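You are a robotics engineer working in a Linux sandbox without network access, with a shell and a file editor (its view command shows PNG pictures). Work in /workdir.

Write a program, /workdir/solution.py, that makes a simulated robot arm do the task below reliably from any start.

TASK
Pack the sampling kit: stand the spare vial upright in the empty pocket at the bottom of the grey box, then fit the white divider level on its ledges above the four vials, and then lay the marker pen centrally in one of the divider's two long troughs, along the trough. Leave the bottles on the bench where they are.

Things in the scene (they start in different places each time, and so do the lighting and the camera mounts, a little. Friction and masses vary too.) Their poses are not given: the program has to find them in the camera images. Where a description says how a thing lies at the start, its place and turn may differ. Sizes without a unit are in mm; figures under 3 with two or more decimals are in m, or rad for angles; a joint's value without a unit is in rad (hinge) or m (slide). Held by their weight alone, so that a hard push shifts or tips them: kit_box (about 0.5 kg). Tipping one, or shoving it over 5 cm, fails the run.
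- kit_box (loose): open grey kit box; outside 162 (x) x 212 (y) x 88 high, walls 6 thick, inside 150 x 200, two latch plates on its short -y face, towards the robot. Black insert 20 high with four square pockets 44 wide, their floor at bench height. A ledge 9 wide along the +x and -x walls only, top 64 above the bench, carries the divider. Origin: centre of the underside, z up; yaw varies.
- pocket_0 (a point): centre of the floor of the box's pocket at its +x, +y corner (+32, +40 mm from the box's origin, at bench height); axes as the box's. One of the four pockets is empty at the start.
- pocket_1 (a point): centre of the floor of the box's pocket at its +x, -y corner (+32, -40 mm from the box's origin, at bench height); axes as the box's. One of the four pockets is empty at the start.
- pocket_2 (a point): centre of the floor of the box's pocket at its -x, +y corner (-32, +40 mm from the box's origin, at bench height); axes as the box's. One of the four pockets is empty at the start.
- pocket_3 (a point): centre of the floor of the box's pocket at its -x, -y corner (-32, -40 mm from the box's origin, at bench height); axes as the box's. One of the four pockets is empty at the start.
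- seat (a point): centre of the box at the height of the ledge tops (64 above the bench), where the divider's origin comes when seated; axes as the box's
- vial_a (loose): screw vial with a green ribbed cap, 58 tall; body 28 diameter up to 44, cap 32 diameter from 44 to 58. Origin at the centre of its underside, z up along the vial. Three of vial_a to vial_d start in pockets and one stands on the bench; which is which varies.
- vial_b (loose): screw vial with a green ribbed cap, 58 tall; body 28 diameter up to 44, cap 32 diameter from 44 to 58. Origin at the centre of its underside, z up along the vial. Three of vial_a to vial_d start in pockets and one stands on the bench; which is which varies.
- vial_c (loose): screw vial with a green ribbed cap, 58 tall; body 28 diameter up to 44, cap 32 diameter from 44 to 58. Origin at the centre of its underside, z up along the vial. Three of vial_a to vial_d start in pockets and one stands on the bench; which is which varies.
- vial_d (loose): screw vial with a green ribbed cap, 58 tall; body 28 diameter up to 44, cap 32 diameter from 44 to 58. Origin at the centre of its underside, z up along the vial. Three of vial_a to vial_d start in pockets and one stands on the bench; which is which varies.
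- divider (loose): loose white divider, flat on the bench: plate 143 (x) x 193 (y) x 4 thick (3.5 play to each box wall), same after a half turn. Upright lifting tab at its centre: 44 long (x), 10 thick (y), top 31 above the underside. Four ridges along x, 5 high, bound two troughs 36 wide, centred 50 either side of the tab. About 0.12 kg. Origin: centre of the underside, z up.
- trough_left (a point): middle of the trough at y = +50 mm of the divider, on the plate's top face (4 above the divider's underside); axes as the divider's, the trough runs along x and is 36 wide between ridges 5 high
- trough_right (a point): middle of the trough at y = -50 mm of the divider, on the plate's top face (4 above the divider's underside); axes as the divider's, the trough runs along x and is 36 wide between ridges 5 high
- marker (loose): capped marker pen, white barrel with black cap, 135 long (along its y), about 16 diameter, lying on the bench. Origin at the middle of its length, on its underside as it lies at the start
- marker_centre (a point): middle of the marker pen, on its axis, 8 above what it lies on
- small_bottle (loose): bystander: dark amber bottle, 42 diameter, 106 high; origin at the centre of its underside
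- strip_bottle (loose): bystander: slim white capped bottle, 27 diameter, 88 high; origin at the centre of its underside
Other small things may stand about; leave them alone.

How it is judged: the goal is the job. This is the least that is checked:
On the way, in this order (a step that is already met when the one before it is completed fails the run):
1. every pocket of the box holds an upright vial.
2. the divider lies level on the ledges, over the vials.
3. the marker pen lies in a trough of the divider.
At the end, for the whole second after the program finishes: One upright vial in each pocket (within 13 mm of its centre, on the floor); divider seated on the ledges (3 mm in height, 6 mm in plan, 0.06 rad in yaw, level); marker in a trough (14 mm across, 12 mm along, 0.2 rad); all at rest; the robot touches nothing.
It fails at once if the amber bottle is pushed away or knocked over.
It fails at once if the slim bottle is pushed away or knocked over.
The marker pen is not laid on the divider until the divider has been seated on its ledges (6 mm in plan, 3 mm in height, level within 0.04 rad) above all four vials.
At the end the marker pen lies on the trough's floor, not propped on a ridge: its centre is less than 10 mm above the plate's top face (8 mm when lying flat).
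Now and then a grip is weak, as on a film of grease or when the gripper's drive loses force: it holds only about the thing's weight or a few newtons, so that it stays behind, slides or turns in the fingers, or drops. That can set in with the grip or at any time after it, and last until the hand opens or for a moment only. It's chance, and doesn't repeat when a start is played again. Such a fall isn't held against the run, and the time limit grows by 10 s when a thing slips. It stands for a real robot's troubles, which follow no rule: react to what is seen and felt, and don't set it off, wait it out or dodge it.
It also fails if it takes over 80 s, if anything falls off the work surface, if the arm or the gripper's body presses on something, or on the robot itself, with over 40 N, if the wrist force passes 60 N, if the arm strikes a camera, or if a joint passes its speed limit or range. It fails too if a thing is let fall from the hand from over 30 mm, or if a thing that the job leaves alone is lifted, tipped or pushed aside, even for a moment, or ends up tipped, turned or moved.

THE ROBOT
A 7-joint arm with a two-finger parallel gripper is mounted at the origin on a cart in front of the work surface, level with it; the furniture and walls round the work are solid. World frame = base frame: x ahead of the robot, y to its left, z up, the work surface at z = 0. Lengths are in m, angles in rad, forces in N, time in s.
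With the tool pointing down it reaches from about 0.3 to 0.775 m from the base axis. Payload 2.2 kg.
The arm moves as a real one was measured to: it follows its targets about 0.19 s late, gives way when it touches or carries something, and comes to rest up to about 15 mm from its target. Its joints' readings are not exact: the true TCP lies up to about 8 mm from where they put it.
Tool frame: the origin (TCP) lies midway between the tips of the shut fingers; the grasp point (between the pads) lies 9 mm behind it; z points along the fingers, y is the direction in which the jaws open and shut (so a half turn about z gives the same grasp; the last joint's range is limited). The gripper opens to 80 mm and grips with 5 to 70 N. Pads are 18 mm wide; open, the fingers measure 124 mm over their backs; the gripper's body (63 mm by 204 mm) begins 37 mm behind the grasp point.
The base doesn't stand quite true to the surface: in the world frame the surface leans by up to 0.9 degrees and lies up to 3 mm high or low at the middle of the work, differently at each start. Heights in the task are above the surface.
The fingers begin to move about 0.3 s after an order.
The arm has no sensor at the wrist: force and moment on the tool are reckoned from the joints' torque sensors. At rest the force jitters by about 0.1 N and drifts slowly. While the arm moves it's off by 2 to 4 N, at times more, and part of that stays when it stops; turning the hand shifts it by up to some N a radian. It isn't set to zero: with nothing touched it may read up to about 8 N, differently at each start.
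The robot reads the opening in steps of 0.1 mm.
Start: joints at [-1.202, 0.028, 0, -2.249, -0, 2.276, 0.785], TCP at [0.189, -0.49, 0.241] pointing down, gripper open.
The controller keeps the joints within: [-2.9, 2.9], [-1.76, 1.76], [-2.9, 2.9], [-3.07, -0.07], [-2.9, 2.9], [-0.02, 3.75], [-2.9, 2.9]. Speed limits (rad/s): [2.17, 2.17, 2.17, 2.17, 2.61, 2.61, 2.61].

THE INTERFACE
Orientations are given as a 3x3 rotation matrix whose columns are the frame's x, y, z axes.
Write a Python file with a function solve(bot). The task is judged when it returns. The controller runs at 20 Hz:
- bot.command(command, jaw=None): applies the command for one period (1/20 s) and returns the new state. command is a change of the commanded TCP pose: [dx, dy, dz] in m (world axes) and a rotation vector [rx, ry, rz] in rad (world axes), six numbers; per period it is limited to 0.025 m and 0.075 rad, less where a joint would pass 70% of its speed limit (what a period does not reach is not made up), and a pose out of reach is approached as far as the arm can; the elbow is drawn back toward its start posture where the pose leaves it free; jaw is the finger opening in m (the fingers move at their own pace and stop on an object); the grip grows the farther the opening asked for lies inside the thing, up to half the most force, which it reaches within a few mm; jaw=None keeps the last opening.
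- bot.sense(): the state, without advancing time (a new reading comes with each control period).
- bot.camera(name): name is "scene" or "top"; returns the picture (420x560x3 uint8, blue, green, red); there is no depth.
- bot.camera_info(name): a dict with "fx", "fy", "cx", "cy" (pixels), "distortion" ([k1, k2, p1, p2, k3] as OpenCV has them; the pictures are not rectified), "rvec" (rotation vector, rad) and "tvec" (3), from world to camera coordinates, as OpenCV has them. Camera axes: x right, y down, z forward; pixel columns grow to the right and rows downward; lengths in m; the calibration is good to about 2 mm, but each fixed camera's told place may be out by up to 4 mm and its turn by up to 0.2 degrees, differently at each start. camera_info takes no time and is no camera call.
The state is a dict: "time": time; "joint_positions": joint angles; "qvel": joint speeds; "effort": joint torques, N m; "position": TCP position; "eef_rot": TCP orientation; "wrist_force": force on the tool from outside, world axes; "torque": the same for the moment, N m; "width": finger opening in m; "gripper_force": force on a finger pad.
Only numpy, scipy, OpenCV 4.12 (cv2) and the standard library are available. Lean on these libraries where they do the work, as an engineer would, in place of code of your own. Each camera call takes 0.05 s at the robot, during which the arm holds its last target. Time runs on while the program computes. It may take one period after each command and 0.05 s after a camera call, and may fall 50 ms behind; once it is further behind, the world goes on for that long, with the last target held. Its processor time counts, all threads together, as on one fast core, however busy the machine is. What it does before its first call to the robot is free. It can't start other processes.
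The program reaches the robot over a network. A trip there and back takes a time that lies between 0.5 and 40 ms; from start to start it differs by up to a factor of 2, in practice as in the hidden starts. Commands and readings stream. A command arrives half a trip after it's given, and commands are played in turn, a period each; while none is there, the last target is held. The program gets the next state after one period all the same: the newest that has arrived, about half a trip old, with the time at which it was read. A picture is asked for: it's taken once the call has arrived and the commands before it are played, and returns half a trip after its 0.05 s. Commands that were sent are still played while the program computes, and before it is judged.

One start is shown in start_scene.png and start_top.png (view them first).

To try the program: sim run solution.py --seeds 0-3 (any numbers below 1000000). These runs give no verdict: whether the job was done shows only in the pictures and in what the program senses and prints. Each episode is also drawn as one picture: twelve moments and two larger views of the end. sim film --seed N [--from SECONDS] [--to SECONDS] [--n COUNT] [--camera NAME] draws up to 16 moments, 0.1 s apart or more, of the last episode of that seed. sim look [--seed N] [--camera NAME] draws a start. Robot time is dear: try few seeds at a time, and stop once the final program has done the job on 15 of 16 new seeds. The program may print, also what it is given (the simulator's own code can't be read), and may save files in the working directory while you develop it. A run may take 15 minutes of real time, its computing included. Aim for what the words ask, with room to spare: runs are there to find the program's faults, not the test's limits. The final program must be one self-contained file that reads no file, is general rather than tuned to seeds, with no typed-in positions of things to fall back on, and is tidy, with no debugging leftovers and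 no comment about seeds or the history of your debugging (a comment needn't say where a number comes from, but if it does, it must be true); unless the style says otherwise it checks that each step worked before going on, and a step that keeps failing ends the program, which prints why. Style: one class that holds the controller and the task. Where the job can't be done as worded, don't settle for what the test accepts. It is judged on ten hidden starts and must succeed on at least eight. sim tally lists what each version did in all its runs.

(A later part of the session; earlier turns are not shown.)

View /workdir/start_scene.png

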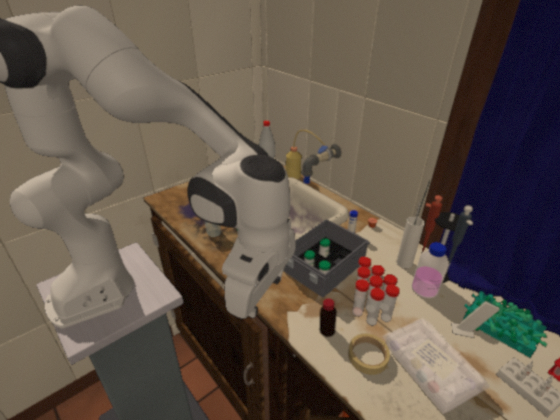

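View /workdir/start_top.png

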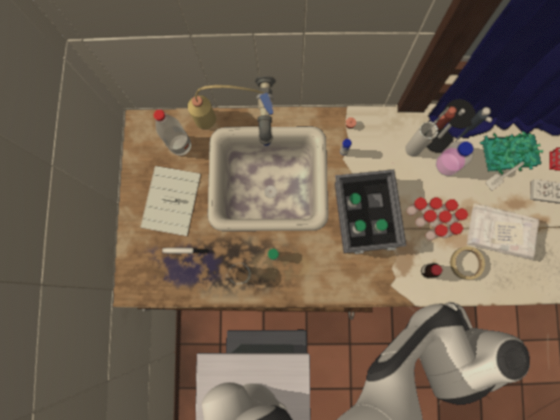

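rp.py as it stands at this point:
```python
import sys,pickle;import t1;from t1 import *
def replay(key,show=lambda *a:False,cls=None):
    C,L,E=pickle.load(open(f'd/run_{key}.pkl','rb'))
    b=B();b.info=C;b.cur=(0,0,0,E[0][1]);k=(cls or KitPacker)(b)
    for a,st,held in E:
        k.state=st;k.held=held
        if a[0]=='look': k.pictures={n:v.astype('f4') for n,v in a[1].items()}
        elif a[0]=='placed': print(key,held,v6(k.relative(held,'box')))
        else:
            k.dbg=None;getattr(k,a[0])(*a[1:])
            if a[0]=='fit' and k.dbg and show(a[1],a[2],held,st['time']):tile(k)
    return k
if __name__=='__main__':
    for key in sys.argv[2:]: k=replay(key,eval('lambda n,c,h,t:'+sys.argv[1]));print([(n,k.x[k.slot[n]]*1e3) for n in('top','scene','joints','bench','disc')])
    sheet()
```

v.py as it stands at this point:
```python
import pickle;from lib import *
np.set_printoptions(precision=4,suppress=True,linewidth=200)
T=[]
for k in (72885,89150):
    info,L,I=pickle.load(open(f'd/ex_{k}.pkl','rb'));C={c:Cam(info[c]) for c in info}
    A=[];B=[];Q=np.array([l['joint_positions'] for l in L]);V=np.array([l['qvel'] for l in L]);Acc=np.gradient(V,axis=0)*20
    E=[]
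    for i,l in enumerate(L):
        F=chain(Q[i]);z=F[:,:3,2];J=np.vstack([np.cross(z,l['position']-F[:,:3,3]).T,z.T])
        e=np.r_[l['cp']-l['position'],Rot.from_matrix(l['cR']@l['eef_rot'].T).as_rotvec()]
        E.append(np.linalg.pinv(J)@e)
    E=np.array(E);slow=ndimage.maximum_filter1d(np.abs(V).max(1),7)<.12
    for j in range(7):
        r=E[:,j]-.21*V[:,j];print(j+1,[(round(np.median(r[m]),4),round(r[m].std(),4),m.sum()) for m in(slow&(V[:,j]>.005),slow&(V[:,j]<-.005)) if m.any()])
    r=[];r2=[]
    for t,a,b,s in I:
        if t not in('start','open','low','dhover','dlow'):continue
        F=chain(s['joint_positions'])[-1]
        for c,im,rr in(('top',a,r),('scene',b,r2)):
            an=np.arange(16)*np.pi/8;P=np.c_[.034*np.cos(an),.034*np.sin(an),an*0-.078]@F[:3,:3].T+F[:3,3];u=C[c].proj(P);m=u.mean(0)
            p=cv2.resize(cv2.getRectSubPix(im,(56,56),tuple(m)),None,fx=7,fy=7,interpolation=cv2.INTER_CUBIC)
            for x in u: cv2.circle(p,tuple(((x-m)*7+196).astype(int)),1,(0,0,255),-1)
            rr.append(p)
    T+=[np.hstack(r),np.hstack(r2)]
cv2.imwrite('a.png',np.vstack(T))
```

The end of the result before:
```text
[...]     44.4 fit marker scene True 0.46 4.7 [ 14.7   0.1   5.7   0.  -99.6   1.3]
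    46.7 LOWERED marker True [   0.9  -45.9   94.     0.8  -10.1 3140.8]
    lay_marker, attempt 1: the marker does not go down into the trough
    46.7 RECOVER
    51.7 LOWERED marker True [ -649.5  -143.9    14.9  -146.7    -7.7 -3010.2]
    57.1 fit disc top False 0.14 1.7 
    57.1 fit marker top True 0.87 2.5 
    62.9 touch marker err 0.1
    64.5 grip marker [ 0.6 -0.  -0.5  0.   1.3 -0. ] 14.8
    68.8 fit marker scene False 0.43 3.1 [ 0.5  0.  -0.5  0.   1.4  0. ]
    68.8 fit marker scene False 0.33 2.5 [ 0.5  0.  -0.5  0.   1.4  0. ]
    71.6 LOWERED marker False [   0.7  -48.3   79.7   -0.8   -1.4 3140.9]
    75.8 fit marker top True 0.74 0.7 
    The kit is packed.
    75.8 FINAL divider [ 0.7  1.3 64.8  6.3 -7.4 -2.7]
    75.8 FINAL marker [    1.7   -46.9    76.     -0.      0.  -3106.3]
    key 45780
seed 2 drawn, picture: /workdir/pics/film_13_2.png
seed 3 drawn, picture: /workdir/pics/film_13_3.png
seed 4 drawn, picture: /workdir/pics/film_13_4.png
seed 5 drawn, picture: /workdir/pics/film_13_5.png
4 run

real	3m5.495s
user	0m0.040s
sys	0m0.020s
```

```bash
cd /workdir; cat > v.py <<'E'
from rp import *
for key in (57603,31716,2945,45780):
    seen=set()
    def show(n,c,h,t):
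        w={('box','top',None):0,('divider','scene','divider'):0,('marker','scene','marker'):0,('divider','top',None):25}
        if t>w.get((n,c,h),99) and (n,c,h) not in seen: seen.add((n,c,h));return True
    k=replay(key,show);print([(n,k.x[k.slot[n]]*1e3) for n in('joints','bench','disc')])
    m=k.project('top',apply(k.frame('box'),[0,0,.07]))
    TT.append(cv2.resize(cv2.getRectSubPix(k.pictures['top'].astype('u1'),(90,90),tuple(m)),(380,380),interpolation=cv2.INTER_CUBIC))
    if key==31716: cv2.imwrite('b.png',np.hstack(list(k.pictures.values())).astype('u1'))
sheet()
E
python3 v.py
```

View /workdir/a.png

View /workdir/b.png

```text
57603 vial [33.8 42.2  1.5  4.4 -2.4  0. ]
57603 divider [   -0.5    -0.3    66.1    -5.6     2.1 -3140.2]
57603 marker [   0.   -48.3   79.4   -0.5   -0.7 3140.8]
[('joints', array([-1.3,  2.2,  0. , -5.2,  2.1,  3.9, -3.9])), ('bench', array([ 0. ,  0. , -0.9, 12.4, -2.8,  0. ])), ('disc', array([-0.2, -1.1, -0.1,  0.3, -0.4, -0. ]))]
31716 vial [32.5 40.9  1.1  1.2  0.8  0.3]
31716 divider [   0.6    0.6   65.7   -6.    -1.4 3140.8]
31716 marker [  1.8 -49.1  79.    1.   -0.7   0. ]
[('joints', array([ 1.4,  1.6,  0.6, -5.2,  0.8,  3.5, -5.8])), ('bench', array([  0. ,  -0. ,  -7.8,   7.4, -11.5,   0. ])), ('disc', array([-0.8, -2.1,  0.2,  3. , -1.3,  0. ]))]
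2945 vial [32.  41.1  0.4  3.4 -2.1  1.9]
2945 divider [-1.4  1.1 66.7  1.3 -0.8  7.1]
2945 marker [   1.1  -48.2   79.6   -0.7   -0.6 3140.6]
[('joints', array([-1.5,  1.7, -0.4, -3.8,  1.7,  2.6, -5.2])), ('bench', array([ 0. , -0. ,  4.2, -0.3,  0.9,  0. ])), ('disc', array([-0.2, -1.4,  0.2, -0. , -4.8, -0. ]))]
45780 vial [32.3 43.3  0.6  5.  -0.5  3.3]
45780 divider [ 0.4  0.6 65.7  1.7 -3.3 -0.4]
45780 marker [   0.9  -45.9   94.     0.8  -10.1 3140.8]
45780 marker [ -649.5  -143.9    14.9  -146.7    -7.7 -3010.2]
45780 marker [   0.7  -48.3   79.7   -0.8   -1.4 3140.9]
[('joints', array([-0.3,  0.8,  0.8, -4.5,  1.1,  0.4, -5.1])), ('bench', array([ 0. ,  0. , -0.3, 15.9, -2.4,  0. ])), ('disc', array([ -0.5,  -1.7,   0.2,  11.5, -10.5,   0. ]))]
```

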